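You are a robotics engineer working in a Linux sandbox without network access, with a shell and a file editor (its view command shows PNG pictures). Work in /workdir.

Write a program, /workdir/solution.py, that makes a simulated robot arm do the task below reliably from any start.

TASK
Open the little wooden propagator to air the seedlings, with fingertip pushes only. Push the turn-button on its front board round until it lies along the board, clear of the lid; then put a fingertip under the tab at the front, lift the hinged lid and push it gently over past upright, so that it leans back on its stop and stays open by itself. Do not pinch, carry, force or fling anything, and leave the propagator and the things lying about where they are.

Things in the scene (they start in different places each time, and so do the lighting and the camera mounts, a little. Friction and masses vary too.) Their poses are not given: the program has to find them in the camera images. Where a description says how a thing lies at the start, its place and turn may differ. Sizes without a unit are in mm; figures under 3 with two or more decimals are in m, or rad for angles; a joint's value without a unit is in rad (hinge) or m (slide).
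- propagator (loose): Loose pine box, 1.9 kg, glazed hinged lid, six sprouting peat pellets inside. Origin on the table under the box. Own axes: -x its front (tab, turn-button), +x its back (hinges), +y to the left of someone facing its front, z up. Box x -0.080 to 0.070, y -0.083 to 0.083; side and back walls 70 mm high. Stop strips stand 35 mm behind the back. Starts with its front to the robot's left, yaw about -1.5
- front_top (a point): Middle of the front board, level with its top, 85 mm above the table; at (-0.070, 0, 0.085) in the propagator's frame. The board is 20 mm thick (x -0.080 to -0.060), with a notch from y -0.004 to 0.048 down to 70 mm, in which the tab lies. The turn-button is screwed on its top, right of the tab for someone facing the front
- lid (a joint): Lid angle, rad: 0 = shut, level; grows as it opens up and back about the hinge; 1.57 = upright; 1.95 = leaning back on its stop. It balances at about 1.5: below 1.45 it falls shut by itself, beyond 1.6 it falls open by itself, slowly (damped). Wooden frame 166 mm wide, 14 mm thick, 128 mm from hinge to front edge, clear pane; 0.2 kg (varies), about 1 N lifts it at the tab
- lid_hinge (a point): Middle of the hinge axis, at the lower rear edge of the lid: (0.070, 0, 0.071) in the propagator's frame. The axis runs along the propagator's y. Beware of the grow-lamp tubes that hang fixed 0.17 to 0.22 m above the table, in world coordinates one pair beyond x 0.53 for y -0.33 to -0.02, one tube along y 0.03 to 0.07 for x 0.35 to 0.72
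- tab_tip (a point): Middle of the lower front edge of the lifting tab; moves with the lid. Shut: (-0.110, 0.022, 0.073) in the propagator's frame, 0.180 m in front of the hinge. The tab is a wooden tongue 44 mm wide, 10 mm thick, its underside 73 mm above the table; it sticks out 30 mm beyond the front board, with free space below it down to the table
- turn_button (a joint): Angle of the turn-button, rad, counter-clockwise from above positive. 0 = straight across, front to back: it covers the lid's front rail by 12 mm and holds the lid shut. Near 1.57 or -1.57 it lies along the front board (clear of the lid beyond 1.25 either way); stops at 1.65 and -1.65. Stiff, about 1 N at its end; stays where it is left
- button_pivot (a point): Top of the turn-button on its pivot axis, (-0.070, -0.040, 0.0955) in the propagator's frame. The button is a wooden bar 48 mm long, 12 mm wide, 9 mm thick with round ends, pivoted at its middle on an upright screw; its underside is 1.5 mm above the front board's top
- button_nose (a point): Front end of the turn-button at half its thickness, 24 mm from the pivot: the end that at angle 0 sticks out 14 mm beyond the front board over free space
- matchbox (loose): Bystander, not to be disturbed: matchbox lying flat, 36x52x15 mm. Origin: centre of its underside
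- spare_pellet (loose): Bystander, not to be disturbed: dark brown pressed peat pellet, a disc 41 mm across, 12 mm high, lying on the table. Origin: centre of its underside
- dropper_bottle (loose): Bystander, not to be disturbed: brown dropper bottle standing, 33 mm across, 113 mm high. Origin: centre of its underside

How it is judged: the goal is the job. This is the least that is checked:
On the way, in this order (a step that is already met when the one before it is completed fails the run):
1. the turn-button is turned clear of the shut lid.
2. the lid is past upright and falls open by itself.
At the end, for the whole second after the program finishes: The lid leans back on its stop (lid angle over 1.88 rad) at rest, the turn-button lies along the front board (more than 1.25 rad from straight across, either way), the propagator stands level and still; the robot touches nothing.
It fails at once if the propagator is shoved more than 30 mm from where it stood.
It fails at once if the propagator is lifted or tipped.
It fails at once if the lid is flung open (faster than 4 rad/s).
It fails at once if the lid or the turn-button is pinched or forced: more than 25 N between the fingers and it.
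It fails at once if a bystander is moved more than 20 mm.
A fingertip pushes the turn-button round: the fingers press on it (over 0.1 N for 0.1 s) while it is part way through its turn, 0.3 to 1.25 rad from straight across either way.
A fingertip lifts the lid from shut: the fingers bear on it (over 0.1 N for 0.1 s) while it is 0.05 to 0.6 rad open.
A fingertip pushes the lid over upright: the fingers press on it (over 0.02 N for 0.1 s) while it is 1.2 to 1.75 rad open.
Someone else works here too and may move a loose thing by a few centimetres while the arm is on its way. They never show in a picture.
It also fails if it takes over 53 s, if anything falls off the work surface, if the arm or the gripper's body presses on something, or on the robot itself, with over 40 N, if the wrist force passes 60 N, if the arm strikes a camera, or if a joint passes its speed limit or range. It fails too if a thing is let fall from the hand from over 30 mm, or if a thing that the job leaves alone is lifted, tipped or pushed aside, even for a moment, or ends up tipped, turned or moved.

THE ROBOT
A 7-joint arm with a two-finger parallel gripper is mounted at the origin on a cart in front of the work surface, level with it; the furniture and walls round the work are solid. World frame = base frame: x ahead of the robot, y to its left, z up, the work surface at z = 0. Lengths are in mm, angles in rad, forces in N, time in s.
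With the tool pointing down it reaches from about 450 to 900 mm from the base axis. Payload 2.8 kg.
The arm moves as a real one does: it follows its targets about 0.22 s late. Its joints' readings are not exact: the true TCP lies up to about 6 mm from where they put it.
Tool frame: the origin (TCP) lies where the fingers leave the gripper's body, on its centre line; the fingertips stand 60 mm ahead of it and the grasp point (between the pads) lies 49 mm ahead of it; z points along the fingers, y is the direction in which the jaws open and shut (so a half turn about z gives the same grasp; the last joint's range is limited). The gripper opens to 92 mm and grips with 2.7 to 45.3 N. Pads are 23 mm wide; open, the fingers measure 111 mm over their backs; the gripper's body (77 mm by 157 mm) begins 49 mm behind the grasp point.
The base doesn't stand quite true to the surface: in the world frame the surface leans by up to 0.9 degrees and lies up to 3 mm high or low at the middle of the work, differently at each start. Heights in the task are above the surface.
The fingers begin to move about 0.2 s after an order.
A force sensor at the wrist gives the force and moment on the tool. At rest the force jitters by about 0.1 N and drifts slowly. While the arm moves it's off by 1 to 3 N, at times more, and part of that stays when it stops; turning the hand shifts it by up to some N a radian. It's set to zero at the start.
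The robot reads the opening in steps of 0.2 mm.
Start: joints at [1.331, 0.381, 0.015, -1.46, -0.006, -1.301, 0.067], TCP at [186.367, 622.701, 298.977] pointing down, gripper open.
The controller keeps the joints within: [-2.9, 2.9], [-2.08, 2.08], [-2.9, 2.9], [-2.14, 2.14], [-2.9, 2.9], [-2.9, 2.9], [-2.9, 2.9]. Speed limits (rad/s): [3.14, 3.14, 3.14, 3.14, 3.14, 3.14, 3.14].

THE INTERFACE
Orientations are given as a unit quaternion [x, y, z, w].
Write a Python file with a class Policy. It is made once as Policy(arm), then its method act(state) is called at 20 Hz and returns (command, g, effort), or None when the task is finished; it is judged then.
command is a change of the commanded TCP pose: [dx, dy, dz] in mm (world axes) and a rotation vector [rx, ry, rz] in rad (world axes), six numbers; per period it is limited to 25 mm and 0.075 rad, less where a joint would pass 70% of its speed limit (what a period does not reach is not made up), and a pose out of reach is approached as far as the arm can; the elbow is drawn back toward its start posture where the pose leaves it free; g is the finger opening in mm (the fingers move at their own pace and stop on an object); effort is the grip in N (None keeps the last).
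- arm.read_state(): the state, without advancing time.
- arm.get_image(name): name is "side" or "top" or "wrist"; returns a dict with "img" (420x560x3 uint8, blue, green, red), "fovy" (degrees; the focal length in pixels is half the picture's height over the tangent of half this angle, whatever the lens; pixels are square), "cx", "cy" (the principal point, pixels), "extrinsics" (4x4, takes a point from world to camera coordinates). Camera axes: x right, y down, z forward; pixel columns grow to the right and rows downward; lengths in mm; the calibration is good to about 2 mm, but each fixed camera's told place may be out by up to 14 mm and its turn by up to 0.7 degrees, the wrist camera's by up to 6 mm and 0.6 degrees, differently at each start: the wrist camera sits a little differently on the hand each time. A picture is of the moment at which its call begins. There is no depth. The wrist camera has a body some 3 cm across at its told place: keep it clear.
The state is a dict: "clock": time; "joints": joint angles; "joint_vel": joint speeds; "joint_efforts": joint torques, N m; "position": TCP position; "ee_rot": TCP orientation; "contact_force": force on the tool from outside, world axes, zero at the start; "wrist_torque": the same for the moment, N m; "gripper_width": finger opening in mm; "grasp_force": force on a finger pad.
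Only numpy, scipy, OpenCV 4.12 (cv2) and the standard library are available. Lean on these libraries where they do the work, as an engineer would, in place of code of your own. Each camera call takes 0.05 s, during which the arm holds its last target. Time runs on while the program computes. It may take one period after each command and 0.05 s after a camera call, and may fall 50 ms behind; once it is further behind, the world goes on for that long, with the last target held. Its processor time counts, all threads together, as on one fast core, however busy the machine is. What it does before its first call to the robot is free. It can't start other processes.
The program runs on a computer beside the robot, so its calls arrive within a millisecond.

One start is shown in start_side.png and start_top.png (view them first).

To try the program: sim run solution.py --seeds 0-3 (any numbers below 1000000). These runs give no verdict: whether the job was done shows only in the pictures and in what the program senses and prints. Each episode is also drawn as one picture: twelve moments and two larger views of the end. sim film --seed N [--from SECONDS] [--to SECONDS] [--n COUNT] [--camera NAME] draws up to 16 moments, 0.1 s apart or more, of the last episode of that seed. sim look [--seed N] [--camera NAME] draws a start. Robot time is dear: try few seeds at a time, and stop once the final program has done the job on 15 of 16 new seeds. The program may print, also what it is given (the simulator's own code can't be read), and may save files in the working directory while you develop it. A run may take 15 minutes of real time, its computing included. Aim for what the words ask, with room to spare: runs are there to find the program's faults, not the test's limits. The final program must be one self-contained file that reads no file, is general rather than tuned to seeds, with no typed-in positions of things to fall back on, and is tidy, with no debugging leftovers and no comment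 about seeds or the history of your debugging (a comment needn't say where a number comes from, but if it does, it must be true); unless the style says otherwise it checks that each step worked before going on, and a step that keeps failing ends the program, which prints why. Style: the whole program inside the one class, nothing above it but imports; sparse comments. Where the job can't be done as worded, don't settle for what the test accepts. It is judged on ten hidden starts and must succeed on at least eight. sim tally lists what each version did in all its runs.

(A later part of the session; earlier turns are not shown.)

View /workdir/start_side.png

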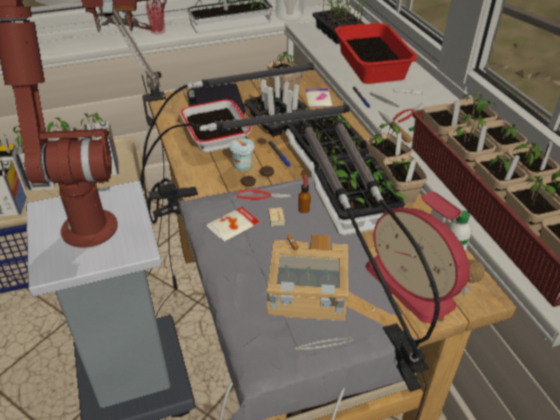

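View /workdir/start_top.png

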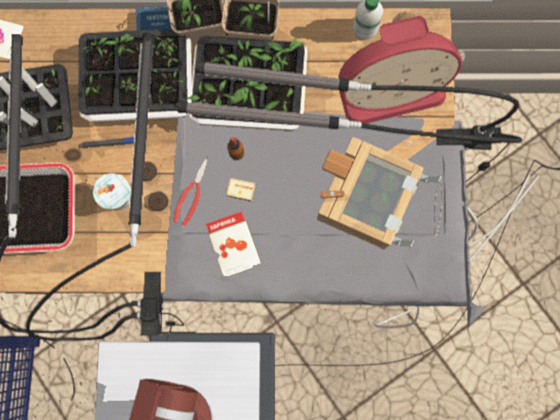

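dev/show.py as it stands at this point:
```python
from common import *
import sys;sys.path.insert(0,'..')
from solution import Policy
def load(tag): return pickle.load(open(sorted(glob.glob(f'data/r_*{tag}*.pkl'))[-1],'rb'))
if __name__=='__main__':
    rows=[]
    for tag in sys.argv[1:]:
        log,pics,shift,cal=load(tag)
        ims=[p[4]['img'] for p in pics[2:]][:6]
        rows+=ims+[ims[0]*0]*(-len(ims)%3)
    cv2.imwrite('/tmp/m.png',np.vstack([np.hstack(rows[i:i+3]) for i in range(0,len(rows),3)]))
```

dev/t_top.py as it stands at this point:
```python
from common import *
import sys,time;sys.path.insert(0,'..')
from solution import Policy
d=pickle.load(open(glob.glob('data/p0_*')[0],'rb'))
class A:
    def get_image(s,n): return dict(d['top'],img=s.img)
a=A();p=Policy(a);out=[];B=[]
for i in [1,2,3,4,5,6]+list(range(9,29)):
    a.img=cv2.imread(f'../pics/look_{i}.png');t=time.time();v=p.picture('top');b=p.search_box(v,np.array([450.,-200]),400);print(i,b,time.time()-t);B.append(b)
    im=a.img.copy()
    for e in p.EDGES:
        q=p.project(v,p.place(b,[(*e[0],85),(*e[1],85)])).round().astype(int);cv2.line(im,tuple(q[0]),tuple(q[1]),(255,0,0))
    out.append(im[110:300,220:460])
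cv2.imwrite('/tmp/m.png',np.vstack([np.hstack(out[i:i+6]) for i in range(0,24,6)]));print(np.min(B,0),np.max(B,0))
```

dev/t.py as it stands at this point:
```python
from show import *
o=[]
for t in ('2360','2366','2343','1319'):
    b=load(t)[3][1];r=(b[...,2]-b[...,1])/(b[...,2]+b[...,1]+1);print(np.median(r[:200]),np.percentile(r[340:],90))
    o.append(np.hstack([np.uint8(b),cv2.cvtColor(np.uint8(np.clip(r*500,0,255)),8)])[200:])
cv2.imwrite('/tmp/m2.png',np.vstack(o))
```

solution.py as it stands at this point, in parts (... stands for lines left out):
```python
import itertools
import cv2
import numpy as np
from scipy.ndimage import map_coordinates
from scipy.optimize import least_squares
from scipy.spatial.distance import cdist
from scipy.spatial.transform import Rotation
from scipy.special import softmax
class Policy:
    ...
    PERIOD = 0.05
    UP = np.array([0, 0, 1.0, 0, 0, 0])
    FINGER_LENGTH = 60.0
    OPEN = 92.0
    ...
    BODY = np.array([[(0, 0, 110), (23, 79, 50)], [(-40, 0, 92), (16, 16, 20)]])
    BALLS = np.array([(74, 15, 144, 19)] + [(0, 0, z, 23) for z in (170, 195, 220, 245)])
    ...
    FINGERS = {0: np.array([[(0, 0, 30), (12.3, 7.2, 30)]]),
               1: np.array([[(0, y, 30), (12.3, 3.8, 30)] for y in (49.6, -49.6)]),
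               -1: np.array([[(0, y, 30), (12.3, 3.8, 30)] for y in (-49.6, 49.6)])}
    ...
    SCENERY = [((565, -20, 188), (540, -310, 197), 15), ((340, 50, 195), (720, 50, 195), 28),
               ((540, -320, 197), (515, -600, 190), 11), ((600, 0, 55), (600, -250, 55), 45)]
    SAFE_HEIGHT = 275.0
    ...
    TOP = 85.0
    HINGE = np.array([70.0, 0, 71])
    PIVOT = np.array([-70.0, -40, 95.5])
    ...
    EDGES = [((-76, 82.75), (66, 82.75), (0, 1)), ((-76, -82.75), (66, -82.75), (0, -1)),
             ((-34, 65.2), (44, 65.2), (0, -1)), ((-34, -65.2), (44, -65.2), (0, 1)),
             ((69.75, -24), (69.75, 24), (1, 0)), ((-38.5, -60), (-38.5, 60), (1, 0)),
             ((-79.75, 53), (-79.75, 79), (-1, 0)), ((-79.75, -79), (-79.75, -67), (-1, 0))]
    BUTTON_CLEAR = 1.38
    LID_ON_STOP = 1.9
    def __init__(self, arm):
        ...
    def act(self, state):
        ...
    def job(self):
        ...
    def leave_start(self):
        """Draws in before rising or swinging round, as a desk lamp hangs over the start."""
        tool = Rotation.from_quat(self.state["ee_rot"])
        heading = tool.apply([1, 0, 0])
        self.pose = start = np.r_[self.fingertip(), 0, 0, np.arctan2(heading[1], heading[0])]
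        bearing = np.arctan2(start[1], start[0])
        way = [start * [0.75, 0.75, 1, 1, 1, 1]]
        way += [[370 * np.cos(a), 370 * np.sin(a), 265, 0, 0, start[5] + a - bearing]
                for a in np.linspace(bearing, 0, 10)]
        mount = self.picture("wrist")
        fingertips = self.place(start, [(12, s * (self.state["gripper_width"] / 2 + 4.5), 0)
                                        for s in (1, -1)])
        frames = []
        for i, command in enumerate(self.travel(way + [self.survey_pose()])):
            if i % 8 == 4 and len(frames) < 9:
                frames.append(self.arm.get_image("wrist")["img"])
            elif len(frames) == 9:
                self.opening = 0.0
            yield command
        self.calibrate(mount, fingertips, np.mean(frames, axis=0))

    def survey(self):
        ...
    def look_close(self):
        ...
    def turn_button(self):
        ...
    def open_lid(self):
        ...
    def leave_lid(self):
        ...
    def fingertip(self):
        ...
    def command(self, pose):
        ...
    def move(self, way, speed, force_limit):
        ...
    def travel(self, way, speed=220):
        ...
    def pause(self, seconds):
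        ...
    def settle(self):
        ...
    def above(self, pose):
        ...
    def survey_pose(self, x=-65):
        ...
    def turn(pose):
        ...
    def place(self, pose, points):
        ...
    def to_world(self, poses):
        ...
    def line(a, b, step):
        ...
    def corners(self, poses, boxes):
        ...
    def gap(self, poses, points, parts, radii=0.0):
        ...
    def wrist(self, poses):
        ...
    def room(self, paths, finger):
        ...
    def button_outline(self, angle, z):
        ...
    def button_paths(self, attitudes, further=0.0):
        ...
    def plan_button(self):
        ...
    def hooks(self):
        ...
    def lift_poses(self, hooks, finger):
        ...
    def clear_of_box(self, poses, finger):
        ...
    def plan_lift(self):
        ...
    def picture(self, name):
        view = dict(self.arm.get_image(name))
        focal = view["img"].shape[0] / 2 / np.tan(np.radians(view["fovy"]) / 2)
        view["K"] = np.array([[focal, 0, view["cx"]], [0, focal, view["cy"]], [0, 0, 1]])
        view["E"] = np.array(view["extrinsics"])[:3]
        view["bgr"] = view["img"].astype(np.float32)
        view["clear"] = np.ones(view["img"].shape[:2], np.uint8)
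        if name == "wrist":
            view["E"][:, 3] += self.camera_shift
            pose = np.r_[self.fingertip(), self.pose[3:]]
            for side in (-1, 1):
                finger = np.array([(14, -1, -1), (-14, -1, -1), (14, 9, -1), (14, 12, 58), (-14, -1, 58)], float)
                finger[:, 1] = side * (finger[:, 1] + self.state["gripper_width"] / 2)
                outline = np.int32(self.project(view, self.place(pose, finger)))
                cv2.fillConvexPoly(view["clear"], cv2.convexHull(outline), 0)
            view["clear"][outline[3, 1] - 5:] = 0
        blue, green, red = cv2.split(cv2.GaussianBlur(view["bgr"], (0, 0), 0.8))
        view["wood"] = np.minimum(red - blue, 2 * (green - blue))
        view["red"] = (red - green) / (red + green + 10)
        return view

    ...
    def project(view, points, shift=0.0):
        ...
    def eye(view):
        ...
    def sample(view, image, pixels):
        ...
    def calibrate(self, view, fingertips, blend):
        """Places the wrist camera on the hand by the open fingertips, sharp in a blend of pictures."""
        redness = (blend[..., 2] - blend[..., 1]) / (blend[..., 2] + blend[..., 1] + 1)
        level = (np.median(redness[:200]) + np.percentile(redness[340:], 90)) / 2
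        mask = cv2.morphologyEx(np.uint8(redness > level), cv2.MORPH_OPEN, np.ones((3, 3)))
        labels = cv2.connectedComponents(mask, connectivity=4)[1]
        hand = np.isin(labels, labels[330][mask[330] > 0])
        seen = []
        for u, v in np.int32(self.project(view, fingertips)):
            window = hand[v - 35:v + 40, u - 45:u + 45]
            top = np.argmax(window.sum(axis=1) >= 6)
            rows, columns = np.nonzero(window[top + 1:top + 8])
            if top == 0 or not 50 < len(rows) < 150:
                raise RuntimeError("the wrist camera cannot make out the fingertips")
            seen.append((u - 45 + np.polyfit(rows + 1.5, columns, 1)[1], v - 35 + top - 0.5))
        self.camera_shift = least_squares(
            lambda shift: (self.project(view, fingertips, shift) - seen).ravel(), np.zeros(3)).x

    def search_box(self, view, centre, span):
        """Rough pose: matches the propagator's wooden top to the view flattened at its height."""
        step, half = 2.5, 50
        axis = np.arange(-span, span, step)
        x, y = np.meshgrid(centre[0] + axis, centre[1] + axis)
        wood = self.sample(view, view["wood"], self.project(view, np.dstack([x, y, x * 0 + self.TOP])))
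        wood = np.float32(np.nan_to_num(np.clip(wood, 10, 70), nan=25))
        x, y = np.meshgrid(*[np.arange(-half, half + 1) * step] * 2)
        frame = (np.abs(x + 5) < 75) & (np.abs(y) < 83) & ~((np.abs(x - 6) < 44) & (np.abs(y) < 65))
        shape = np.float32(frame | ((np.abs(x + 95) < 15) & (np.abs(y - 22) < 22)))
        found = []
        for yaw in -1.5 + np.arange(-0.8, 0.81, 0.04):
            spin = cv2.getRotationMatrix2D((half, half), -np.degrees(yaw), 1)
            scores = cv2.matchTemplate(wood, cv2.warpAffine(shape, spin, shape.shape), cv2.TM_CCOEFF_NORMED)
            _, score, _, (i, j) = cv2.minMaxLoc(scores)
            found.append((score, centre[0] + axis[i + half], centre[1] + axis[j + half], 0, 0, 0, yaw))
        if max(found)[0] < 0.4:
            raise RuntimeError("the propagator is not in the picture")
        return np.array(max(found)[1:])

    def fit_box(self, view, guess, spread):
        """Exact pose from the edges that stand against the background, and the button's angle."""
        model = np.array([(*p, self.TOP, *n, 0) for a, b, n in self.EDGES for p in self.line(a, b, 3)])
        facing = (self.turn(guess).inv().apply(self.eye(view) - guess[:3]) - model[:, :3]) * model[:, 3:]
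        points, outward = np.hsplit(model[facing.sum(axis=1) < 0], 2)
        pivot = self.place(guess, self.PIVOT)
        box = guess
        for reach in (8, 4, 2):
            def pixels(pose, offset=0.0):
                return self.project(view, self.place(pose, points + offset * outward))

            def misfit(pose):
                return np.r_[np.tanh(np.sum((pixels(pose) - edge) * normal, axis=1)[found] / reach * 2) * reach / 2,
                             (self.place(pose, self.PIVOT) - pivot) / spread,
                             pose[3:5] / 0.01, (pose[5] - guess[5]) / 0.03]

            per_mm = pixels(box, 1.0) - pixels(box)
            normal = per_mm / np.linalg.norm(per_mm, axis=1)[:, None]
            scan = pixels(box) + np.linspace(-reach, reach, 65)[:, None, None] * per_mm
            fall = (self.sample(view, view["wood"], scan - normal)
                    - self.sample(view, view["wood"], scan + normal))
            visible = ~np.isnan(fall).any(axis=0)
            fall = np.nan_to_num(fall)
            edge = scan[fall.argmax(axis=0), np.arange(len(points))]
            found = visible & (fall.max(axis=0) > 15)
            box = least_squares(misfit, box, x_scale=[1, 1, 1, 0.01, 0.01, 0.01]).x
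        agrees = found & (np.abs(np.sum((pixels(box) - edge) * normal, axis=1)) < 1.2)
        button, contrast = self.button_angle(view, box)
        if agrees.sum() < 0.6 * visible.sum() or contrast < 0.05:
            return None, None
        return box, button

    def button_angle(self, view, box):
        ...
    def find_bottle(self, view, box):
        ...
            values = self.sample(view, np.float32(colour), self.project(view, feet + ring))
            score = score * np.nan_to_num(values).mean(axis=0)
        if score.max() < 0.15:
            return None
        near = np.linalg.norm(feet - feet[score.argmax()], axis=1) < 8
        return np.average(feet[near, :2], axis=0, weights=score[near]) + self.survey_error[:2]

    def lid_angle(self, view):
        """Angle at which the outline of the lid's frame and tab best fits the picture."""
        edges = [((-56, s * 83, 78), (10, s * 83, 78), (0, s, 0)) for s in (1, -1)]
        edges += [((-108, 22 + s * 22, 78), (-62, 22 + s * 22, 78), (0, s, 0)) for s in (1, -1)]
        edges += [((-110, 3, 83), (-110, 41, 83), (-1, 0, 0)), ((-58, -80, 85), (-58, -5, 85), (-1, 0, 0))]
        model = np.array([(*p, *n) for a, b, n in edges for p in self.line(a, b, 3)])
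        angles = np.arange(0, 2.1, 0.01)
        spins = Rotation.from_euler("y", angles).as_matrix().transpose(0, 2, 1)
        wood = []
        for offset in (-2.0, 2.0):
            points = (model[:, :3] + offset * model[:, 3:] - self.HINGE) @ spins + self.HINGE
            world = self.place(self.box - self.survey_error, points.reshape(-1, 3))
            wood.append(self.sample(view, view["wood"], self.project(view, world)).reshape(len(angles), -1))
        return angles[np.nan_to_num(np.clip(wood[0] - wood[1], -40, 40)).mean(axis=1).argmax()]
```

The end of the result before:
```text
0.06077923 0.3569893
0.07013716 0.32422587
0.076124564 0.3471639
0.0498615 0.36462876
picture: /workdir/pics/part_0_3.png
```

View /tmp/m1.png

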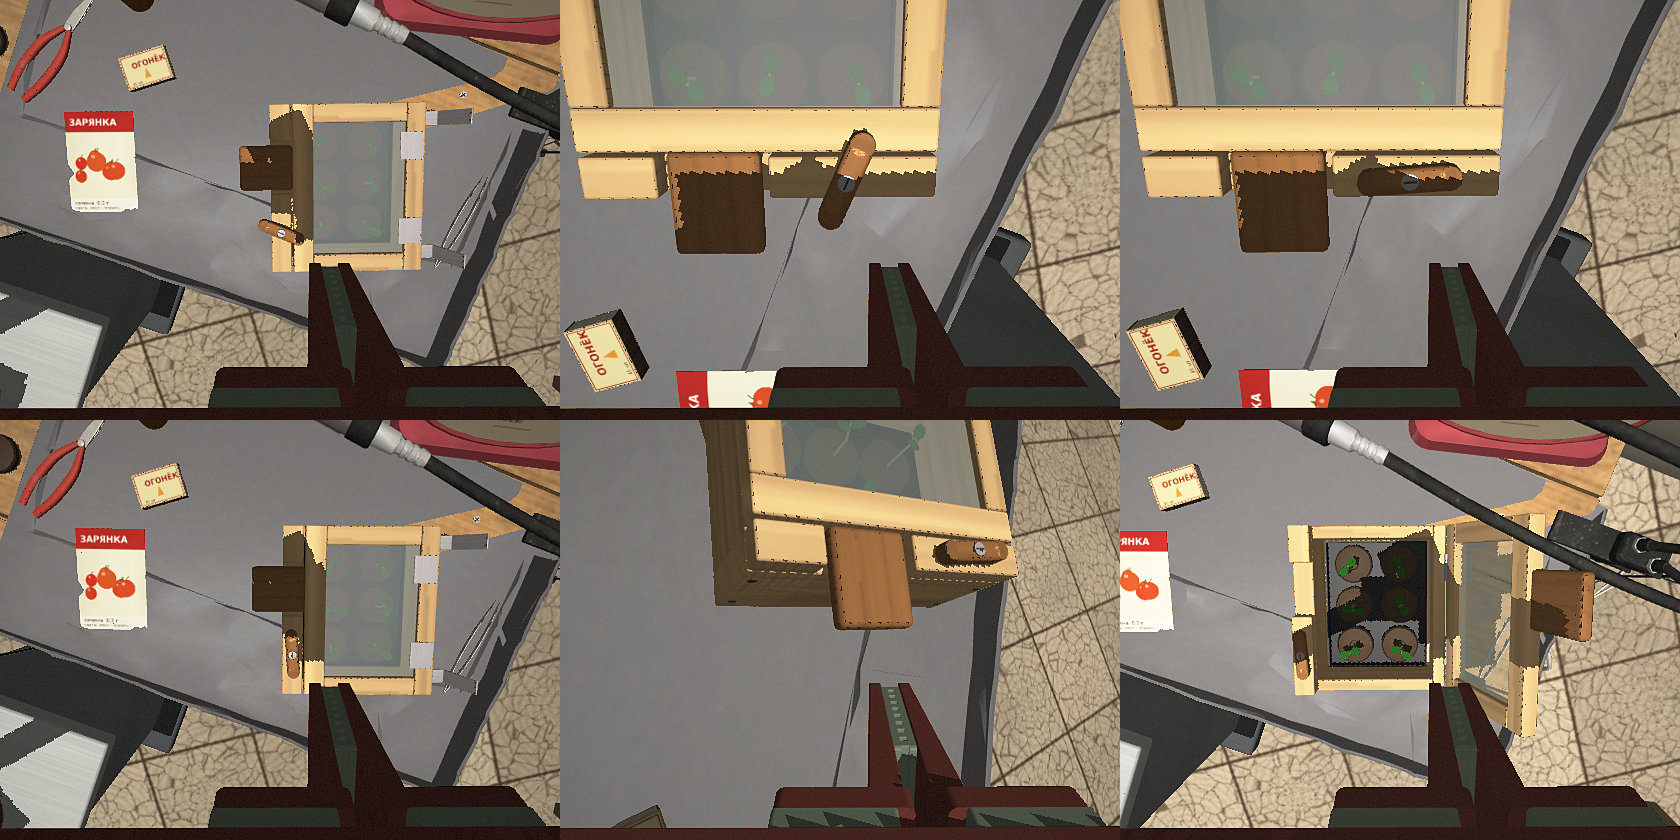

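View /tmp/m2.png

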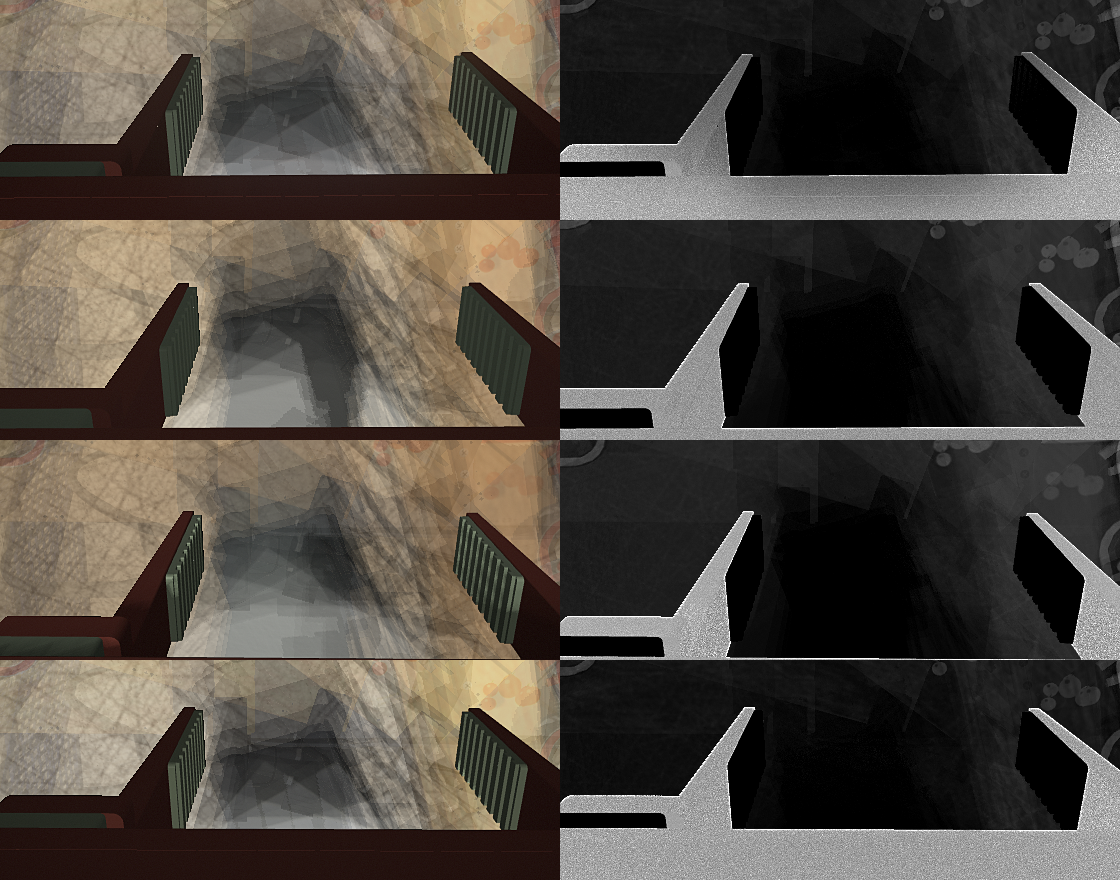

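```bash
cd /workdir; python3 - <<'E'
s=open('solution.py').read()
def between(a,b,new):
    global s
    i=s.index(a);j=s.index(b,i) if b else len(s);s=s[:i]+new+s[j:]
def rep(a,b):
    global s
    assert s.count(a)==1,a;s=s.replace(a,b)
between('        blue, green, red = cv2.split(cv2.Gauss','        return view','''        # Colour ratios, which shadows hardly change.
        blue, green, red = cv2.split(view["bgr"])
        wood = np.minimum(red - blue, 2 * (green - blue)) / (red + green + blue + 20)
        view["wood"] = cv2.GaussianBlur(np.clip(wood, 0, 0.2), (0, 0), 0.8)
        view["red"] = cv2.GaussianBlur((red - green) / (red + green + 10), (0, 0), 0.8)
''')
rep('np.clip(wood, 10, 70), nan=25','wood, nan=0.05')
rep('fall.max(axis=0) > 15','fall.max(axis=0) > 0.04')
rep('+ 4.5), 0)\n','+ 6.5), 0)\n')
between('        seen = []\n','        self.camera_shift = least','''        seen = []
        for (u, v), outer in zip(np.int32(self.project(view, fingertips)), (np.min, np.max)):
            window = hand[v - 35:v + 60, u - 65:u + 65]
            top = np.argmax(window.sum(axis=1) >= 4)
            rows = window[top + 2:top + 20]
            if top == 0 or not rows.any(axis=1).all():
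                raise RuntimeError("the wrist camera cannot make out the fingertips")
            edge = [outer(np.flatnonzero(row)[:, None] + [-0.5, 0.5]) for row in rows]
            seen.append((u - 65 + np.polyfit(np.arange(len(rows)) + 2.5, edge, 1)[1], v - 35 + top - 0.5))
''')
rep('by the open fingertips, sharp in a blend of pictures','by the fingertips\' outer corners in a blend of pictures')
between('    def lid_angle',None,'''    def lid_angle(self, view):
        """Angle at which the outline of the tab, redder than what is round it, best fits the view."""
        edges = [((-108, 22 + s * 22, 78), (-70, 22 + s * 22, 78), (0, s, 0)) for s in (1, -1)]
        edges += [((-110, 3, 82), (-110, 41, 82), (-1, 0, 0))]
        model = np.array([(*p, *n) for a, b, n in edges for p in self.line(a, b, 3)])
        angles = np.arange(0, 2.1, 0.01)
        spins = Rotation.from_euler("y", angles).as_matrix().transpose(0, 2, 1)
        fall = 0.0
        for offset in (-3, -1.5, 1.5, 3):
            points = (model[:, :3] + offset * model[:, 3:] - self.HINGE) @ spins + self.HINGE
            world = self.place(self.box - self.survey_error, points.reshape(-1, 3))
            fall = fall - np.sign(offset) * self.sample(view, view["red"], self.project(view, world))
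        score = np.nan_to_num(fall).reshape(len(angles), -1).mean(axis=1)
        if score.max() < 0.05:
            raise RuntimeError("the wrist camera cannot make out the lid")
        return angles[score.argmax()]
''')
rep('''        points, outward = np.hsplit(model[facing.sum(axis=1) < 0], 2)
''','''        tab = [(-109.7, y, 74 if eye[0] < -110 else 82, -1, 0, 0) for y in np.arange(4, 41, 2)]
        points, outward = np.hsplit(np.vstack([model[facing.sum(axis=1) < 0], tab]), 2)
''')
rep('''        facing = (self.turn(guess).inv().apply(self.eye(view) - guess[:3]) - model[:, :3]) * model[:, 3:]
''','''        eye = self.turn(guess).inv().apply(self.eye(view) - guess[:3])
        facing = (eye - model[:, :3]) * model[:, 3:]
''')
open('solution.py','w').write(s)
E
cd dev; cat > replay.py <<'E'
from show import *
import time
def replay(tag,draw=None):
    log,pics,shift,cal=load(tag)
    class A:
        def get_image(s,n): return s.v
    a=A();p=Policy(a)
    def pic(i):
        n,p.state,p.pose,p.box,a.v=pics[i];return p.picture(n)
    print('==',tag,p.search_box(pic(0),np.array([450.,-200]),400))
    v=pic(1);st=pics[1][2]
    p.calibrate(v,p.place(st,[(12,s*(p.state['gripper_width']/2+6.5),0) for s in (1,-1)]),cal[1]);print('shift',p.camera_shift,shift)
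    last=None
    for i in range(2,len(pics)):
        v=pic(i);im=a.v['img'].copy();b=None
        if p.pose[2]>330 and p.turn(p.box).inv().apply(p.pose[:3]-p.box[:3])[0]>20:
            p.box=sv if 'sv' in dir() else p.box;print(i,'lid',p.lid_angle(v));continue
        if p.pose[2]>330:
            try: g=p.search_box(v,p.box[:2],220)
            except RuntimeError as e: print(i,e);continue
            b,bt=p.fit_box(v,g,10.);print(i,'survey',b,bt,None if b is None else p.find_bottle(v,b));sv=b if b is not None else g
        else: b,bt=p.fit_box(v,p.box,3.);print(i,'close ',b,bt,None if b is None else p.place(b,[[-70,-40,95.5],[-110,22,73]]).ravel())
        if b is not None and draw is not None:
            im=cv2.resize(im,None,fx=2,fy=2,interpolation=cv2.INTER_CUBIC);L=[[(*e[0],85),(*e[1],85)] for e in p.EDGES]+[[(-110,0,73),(-110,44,73)],[(-110,0,73),(-80,0,73)],[(-110,44,73),(-80,44,73)]]
            o=p.button_outline(bt,95.5);L+=list(zip(o[::2],o[1::2]))
            for e in L:
                q=((p.project(v,p.place(b,np.array(e,float)))+.25)*2*16).round().astype(int);cv2.line(im,tuple(q[0]),tuple(q[1]),(255,0,0),1,16,4)
            draw.append(im)
if __name__=='__main__':
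    D=[]
    for t in sys.argv[1:] or [f[-8:-4] for f in sorted(glob.glob('data/r_*'))]: replay(t,D)
    D=D[-4:];D+=[D[0]*0]*(4-len(D));cv2.imwrite('/tmp/m.png',np.vstack([np.hstack(D[:2]),np.hstack(D[2:])]))
E
python3 replay.py; python3 t_top.py | tail -1
```

```bash
cd /workdir/dev; python3 replay.py 2366 >/dev/null
```

View /tmp/m.png

```text
== 1319 [ 370.   -390.      0.      0.      0.     -1.62]
shift [ 2.4  -2.93  1.14] [ 2.33 -2.9   1.46]
2 survey [ 379.71 -390.05    1.38    0.01    0.     -1.59] -0.48 [ 545.01 -110.7 ]
3 close  [ 379.08 -391.66    1.47   -0.01    0.     -1.59] -0.44 [ 340.68 -320.14   96.5   403.28 -281.43   73.42]
4 close  [ 379.08 -391.57    1.35   -0.01    0.     -1.59] -1.52 [ 340.66 -320.05   96.37  403.33 -281.4    73.38]
5 survey [ 379.53 -390.45    1.95    0.02    0.     -1.59] -1.46 [ 544.71 -111.27]
== 2343 [ 445.   -380.      0.      0.      0.     -1.62]
shift [1.98 5.84 1.36] [1.97 5.93 1.92]
2 survey [ 437.05 -383.18   -0.4     0.01   -0.     -1.63] 0.09 [537.72 -99.76]
3 close  [ 436.28 -382.18    0.46   -0.      0.     -1.63] 0.11 [ 401.09 -309.78   96.06  465.37 -273.73   73.3 ]
4 close  [ 436.65 -382.29    0.58    0.     -0.     -1.63] 1.51 [ 400.68 -310.08   96.04  465.15 -273.98   73.86]
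5 survey [ 436.88 -383.29    1.32    0.01   -0.     -1.63] 1.5 [ 537.44 -100.56]
6 close  [ 436.74 -382.2     0.39    0.     -0.     -1.63] 1.52 [ 400.95 -310.28   96.13  465.41 -274.15   73.99]
7 lid 1.94
8 lid 1.94
== 2360 [ 417.5 -330.     0.     0.     0.    -1.3]
[ 345.   -407.5     0.      0.      0.     -2.06] [ 435.   -282.5     0.      0.      0.     -1.22]
Traceback (most recent call last):
  File "/workdir/dev/replay.py", line 31, in <module>
    for t in sys.argv[1:] or [f[-8:-4] for f in sorted(glob.glob('data/r_*'))]: replay(t,D)
                                                                                ~~~~~~^^^^^
  File "/workdir/dev/replay.py", line 12, in replay
    p.calibrate(v,p.place(st,[(12,s*(p.state['gripper_width']/2+6.5),0) for s in (1,-1)]),cal[1]);print('shift',p.camera_shift,shift)
    ~~~~~~~~~~~^^^^^^^^^^^^^^^^^^^^^^^^^^^^^^^^^^^^^^^^^^^^^^^^^^^^^^^^^^^^^^^^^^^^^^^^^^^^^^^^^^
  File "/workdir/dev/../solution.py", line 498, in calibrate
    raise RuntimeError("the wrist camera cannot make out the fingertips")
RuntimeError: the wrist camera cannot make out the fingertips
```

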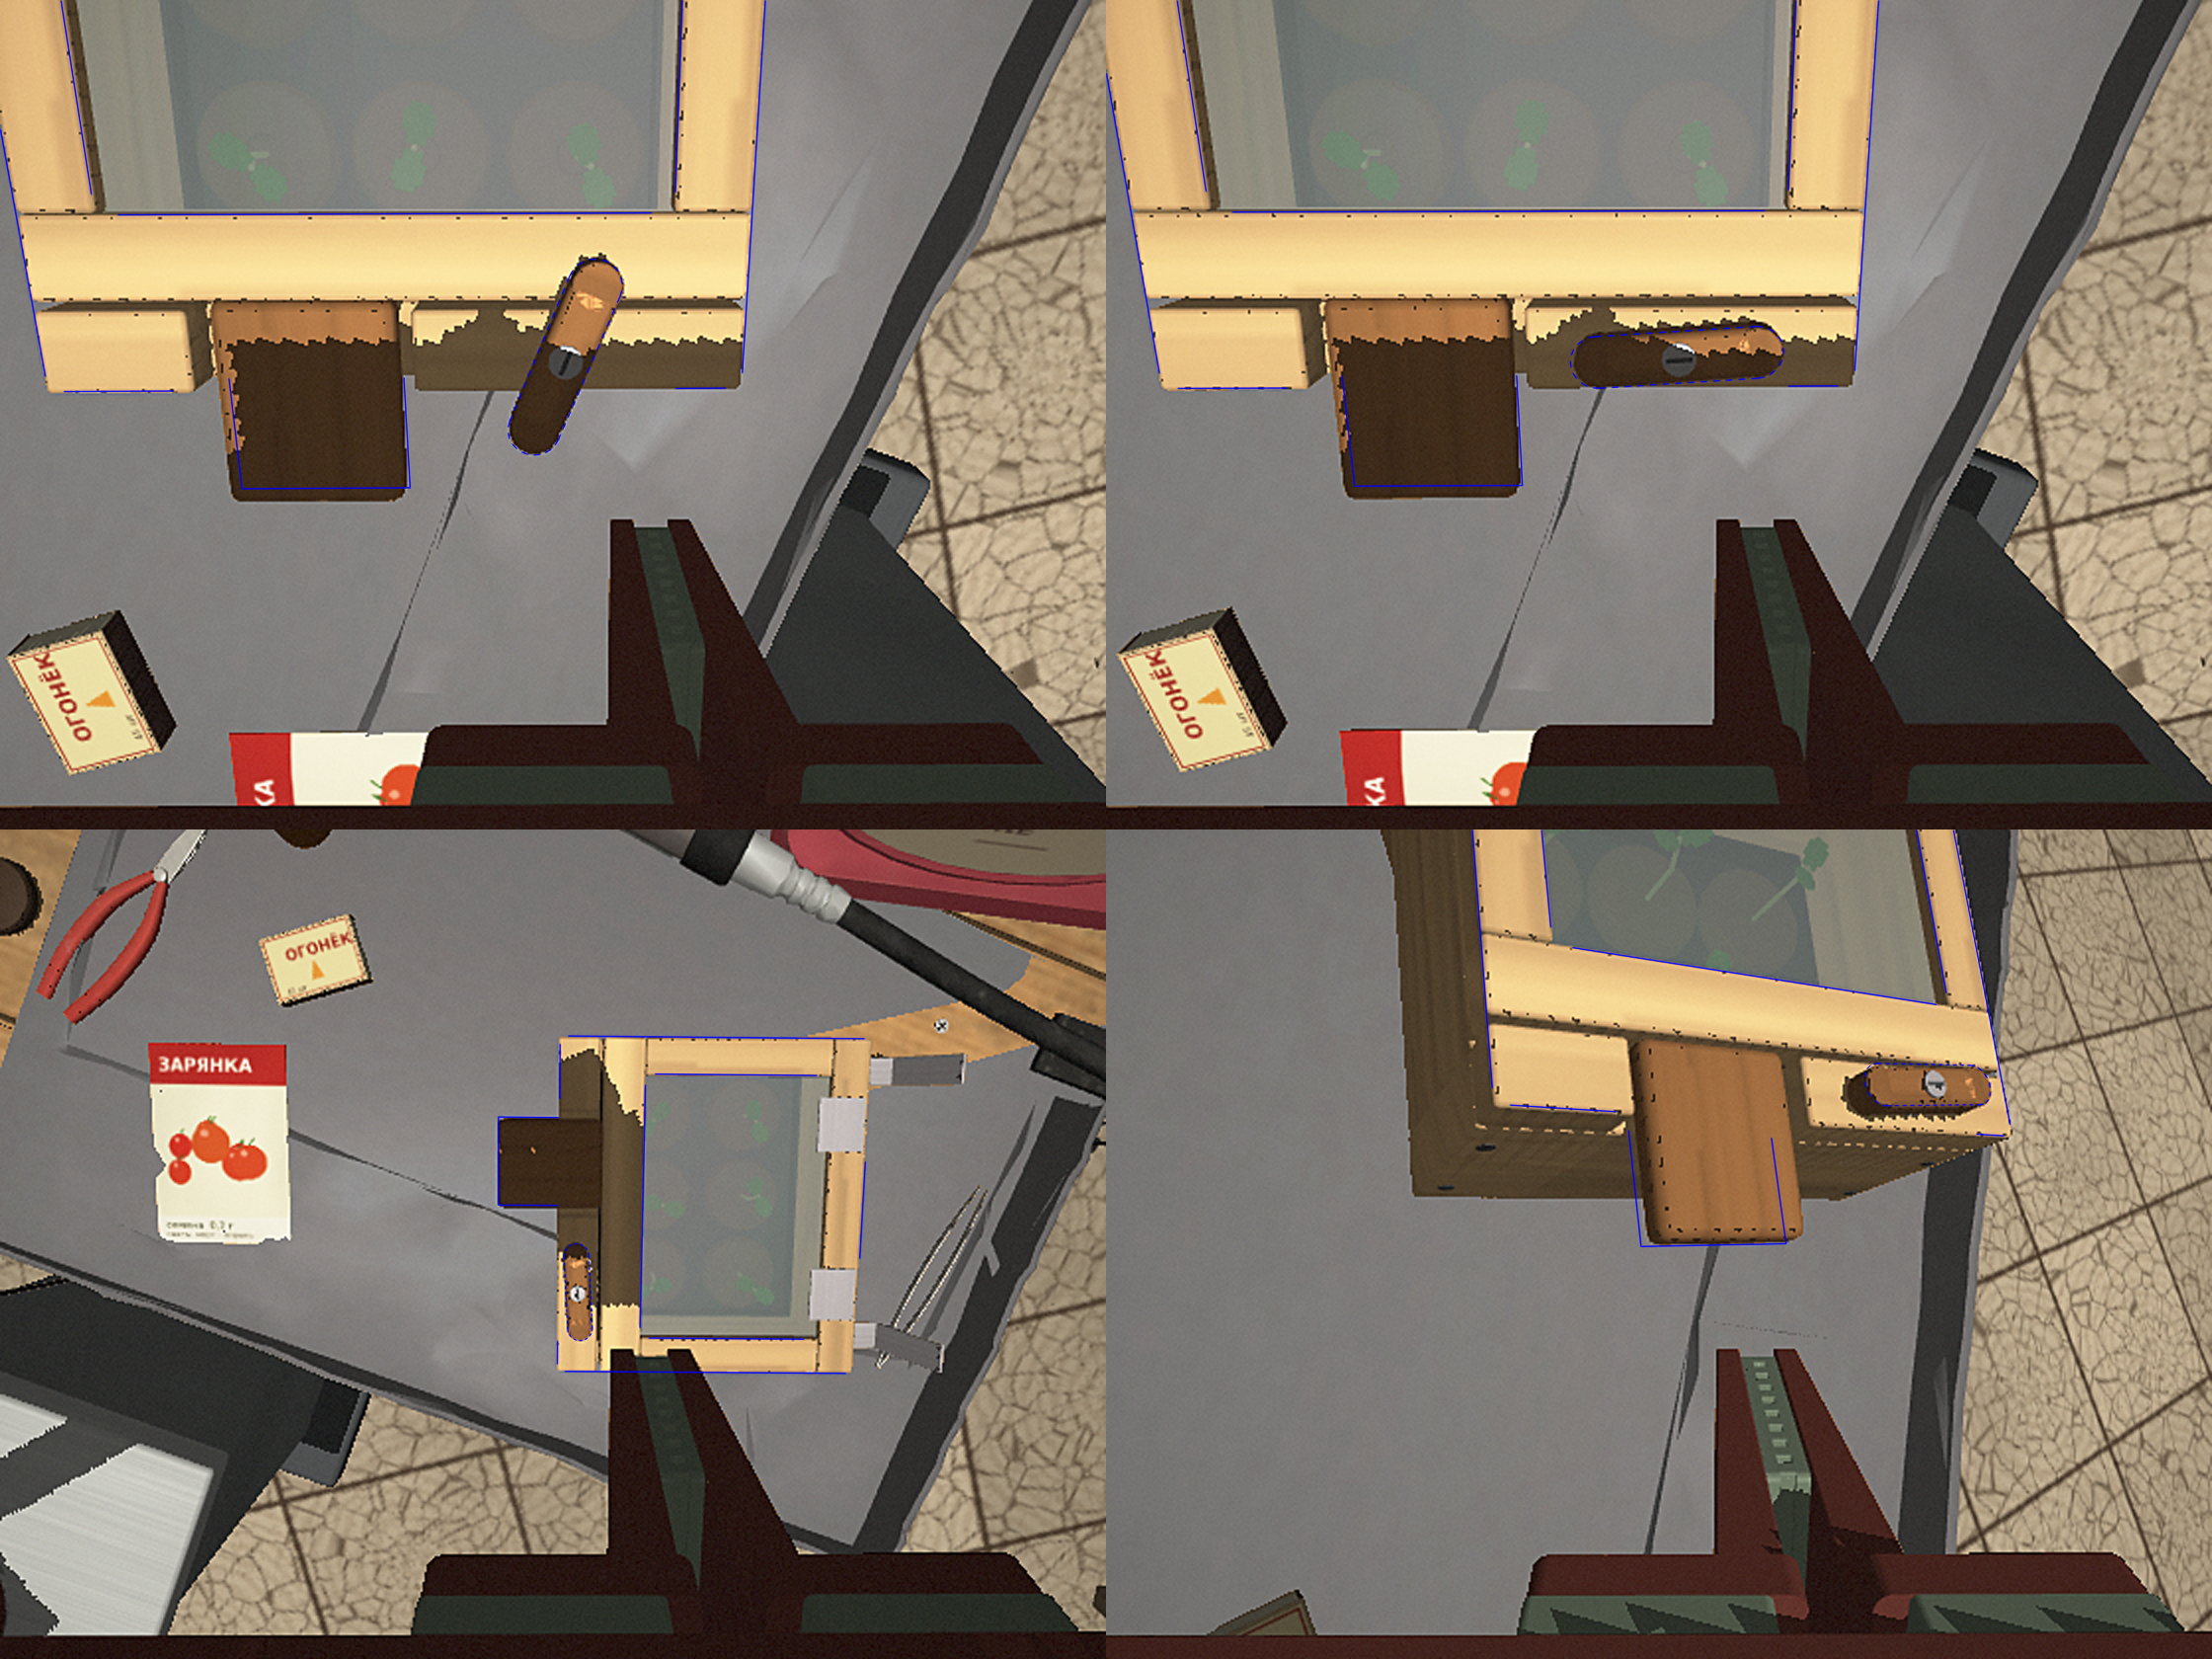

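```bash
cd /workdir; wc -l solution.py; python3 - <<'E'
s=open('solution.py').read()
a="mask = cv2.morphologyEx(np.uint8(redness > level), cv2.MORPH_OPEN, np.ones((3, 3)))"
assert a in s
s=s.replace(a,"mask = np.uint8(redness > level)").replace("connectedComponents(mask, connectivity=4)","connectedComponents(mask)")
open('solution.py','w').write(s)
E
cd dev; python3 replay.py | grep -v close; cat > t.py <<'E'
from show import *
o=[]
for t in ('2360','2366','2343','1319'):
    b=load(t)[3][1];r=(b[...,2]-b[...,1])/(b[...,2]+b[...,1]+1);l=(np.median(r[:200])+np.percentile(r[340:],90))/2
    o.append(np.hstack([zoom(np.uint8(b),430,240,510,300,5,.6),zoom(cv2.cvtColor(np.uint8(r>l)*255,8),430,240,510,300,5),zoom(cv2.cvtColor(np.uint8(r>l)*255,8),140,240,220,300,5)]))
cv2.imwrite('/tmp/m2.png',np.vstack(o))
E
python3 t.py
```

View /tmp/m2.png

```text
610 solution.py
== 1319 [ 370.   -390.      0.      0.      0.     -1.62]
shift [ 2.4  -2.93  1.14] [ 2.33 -2.9   1.46]
2 survey [ 379.71 -390.05    1.38    0.01    0.     -1.59] -0.48 [ 545.01 -110.7 ]
5 survey [ 379.53 -390.45    1.95    0.02    0.     -1.59] -1.46 [ 544.71 -111.27]
== 2343 [ 445.   -380.      0.      0.      0.     -1.62]
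shift [1.98 5.84 1.36] [1.97 5.93 1.92]
2 survey [ 437.05 -383.18   -0.4     0.01   -0.     -1.63] 0.09 [537.72 -99.76]
5 survey [ 436.88 -383.29    1.32    0.01   -0.     -1.63] 1.5 [ 537.44 -100.56]
7 lid 1.94
8 lid 1.94
== 2360 [ 417.5 -330.     0.     0.     0.    -1.3]
shift [ 0.88 -0.65  3.79] [0. 0. 0.]
== 2366 [ 415.   -382.5     0.      0.      0.     -1.22]
shift [ 1.16  2.03 -3.08] [ 1.06  2.12 -2.44]
2 survey [ 417.47 -370.01    0.42    0.01    0.     -1.2 ] -0.42 None
5 survey [ 417.37 -371.02    1.04    0.      0.     -1.2 ] -1.51 None
7 lid 1.86
8 the propagator is not in the picture
```

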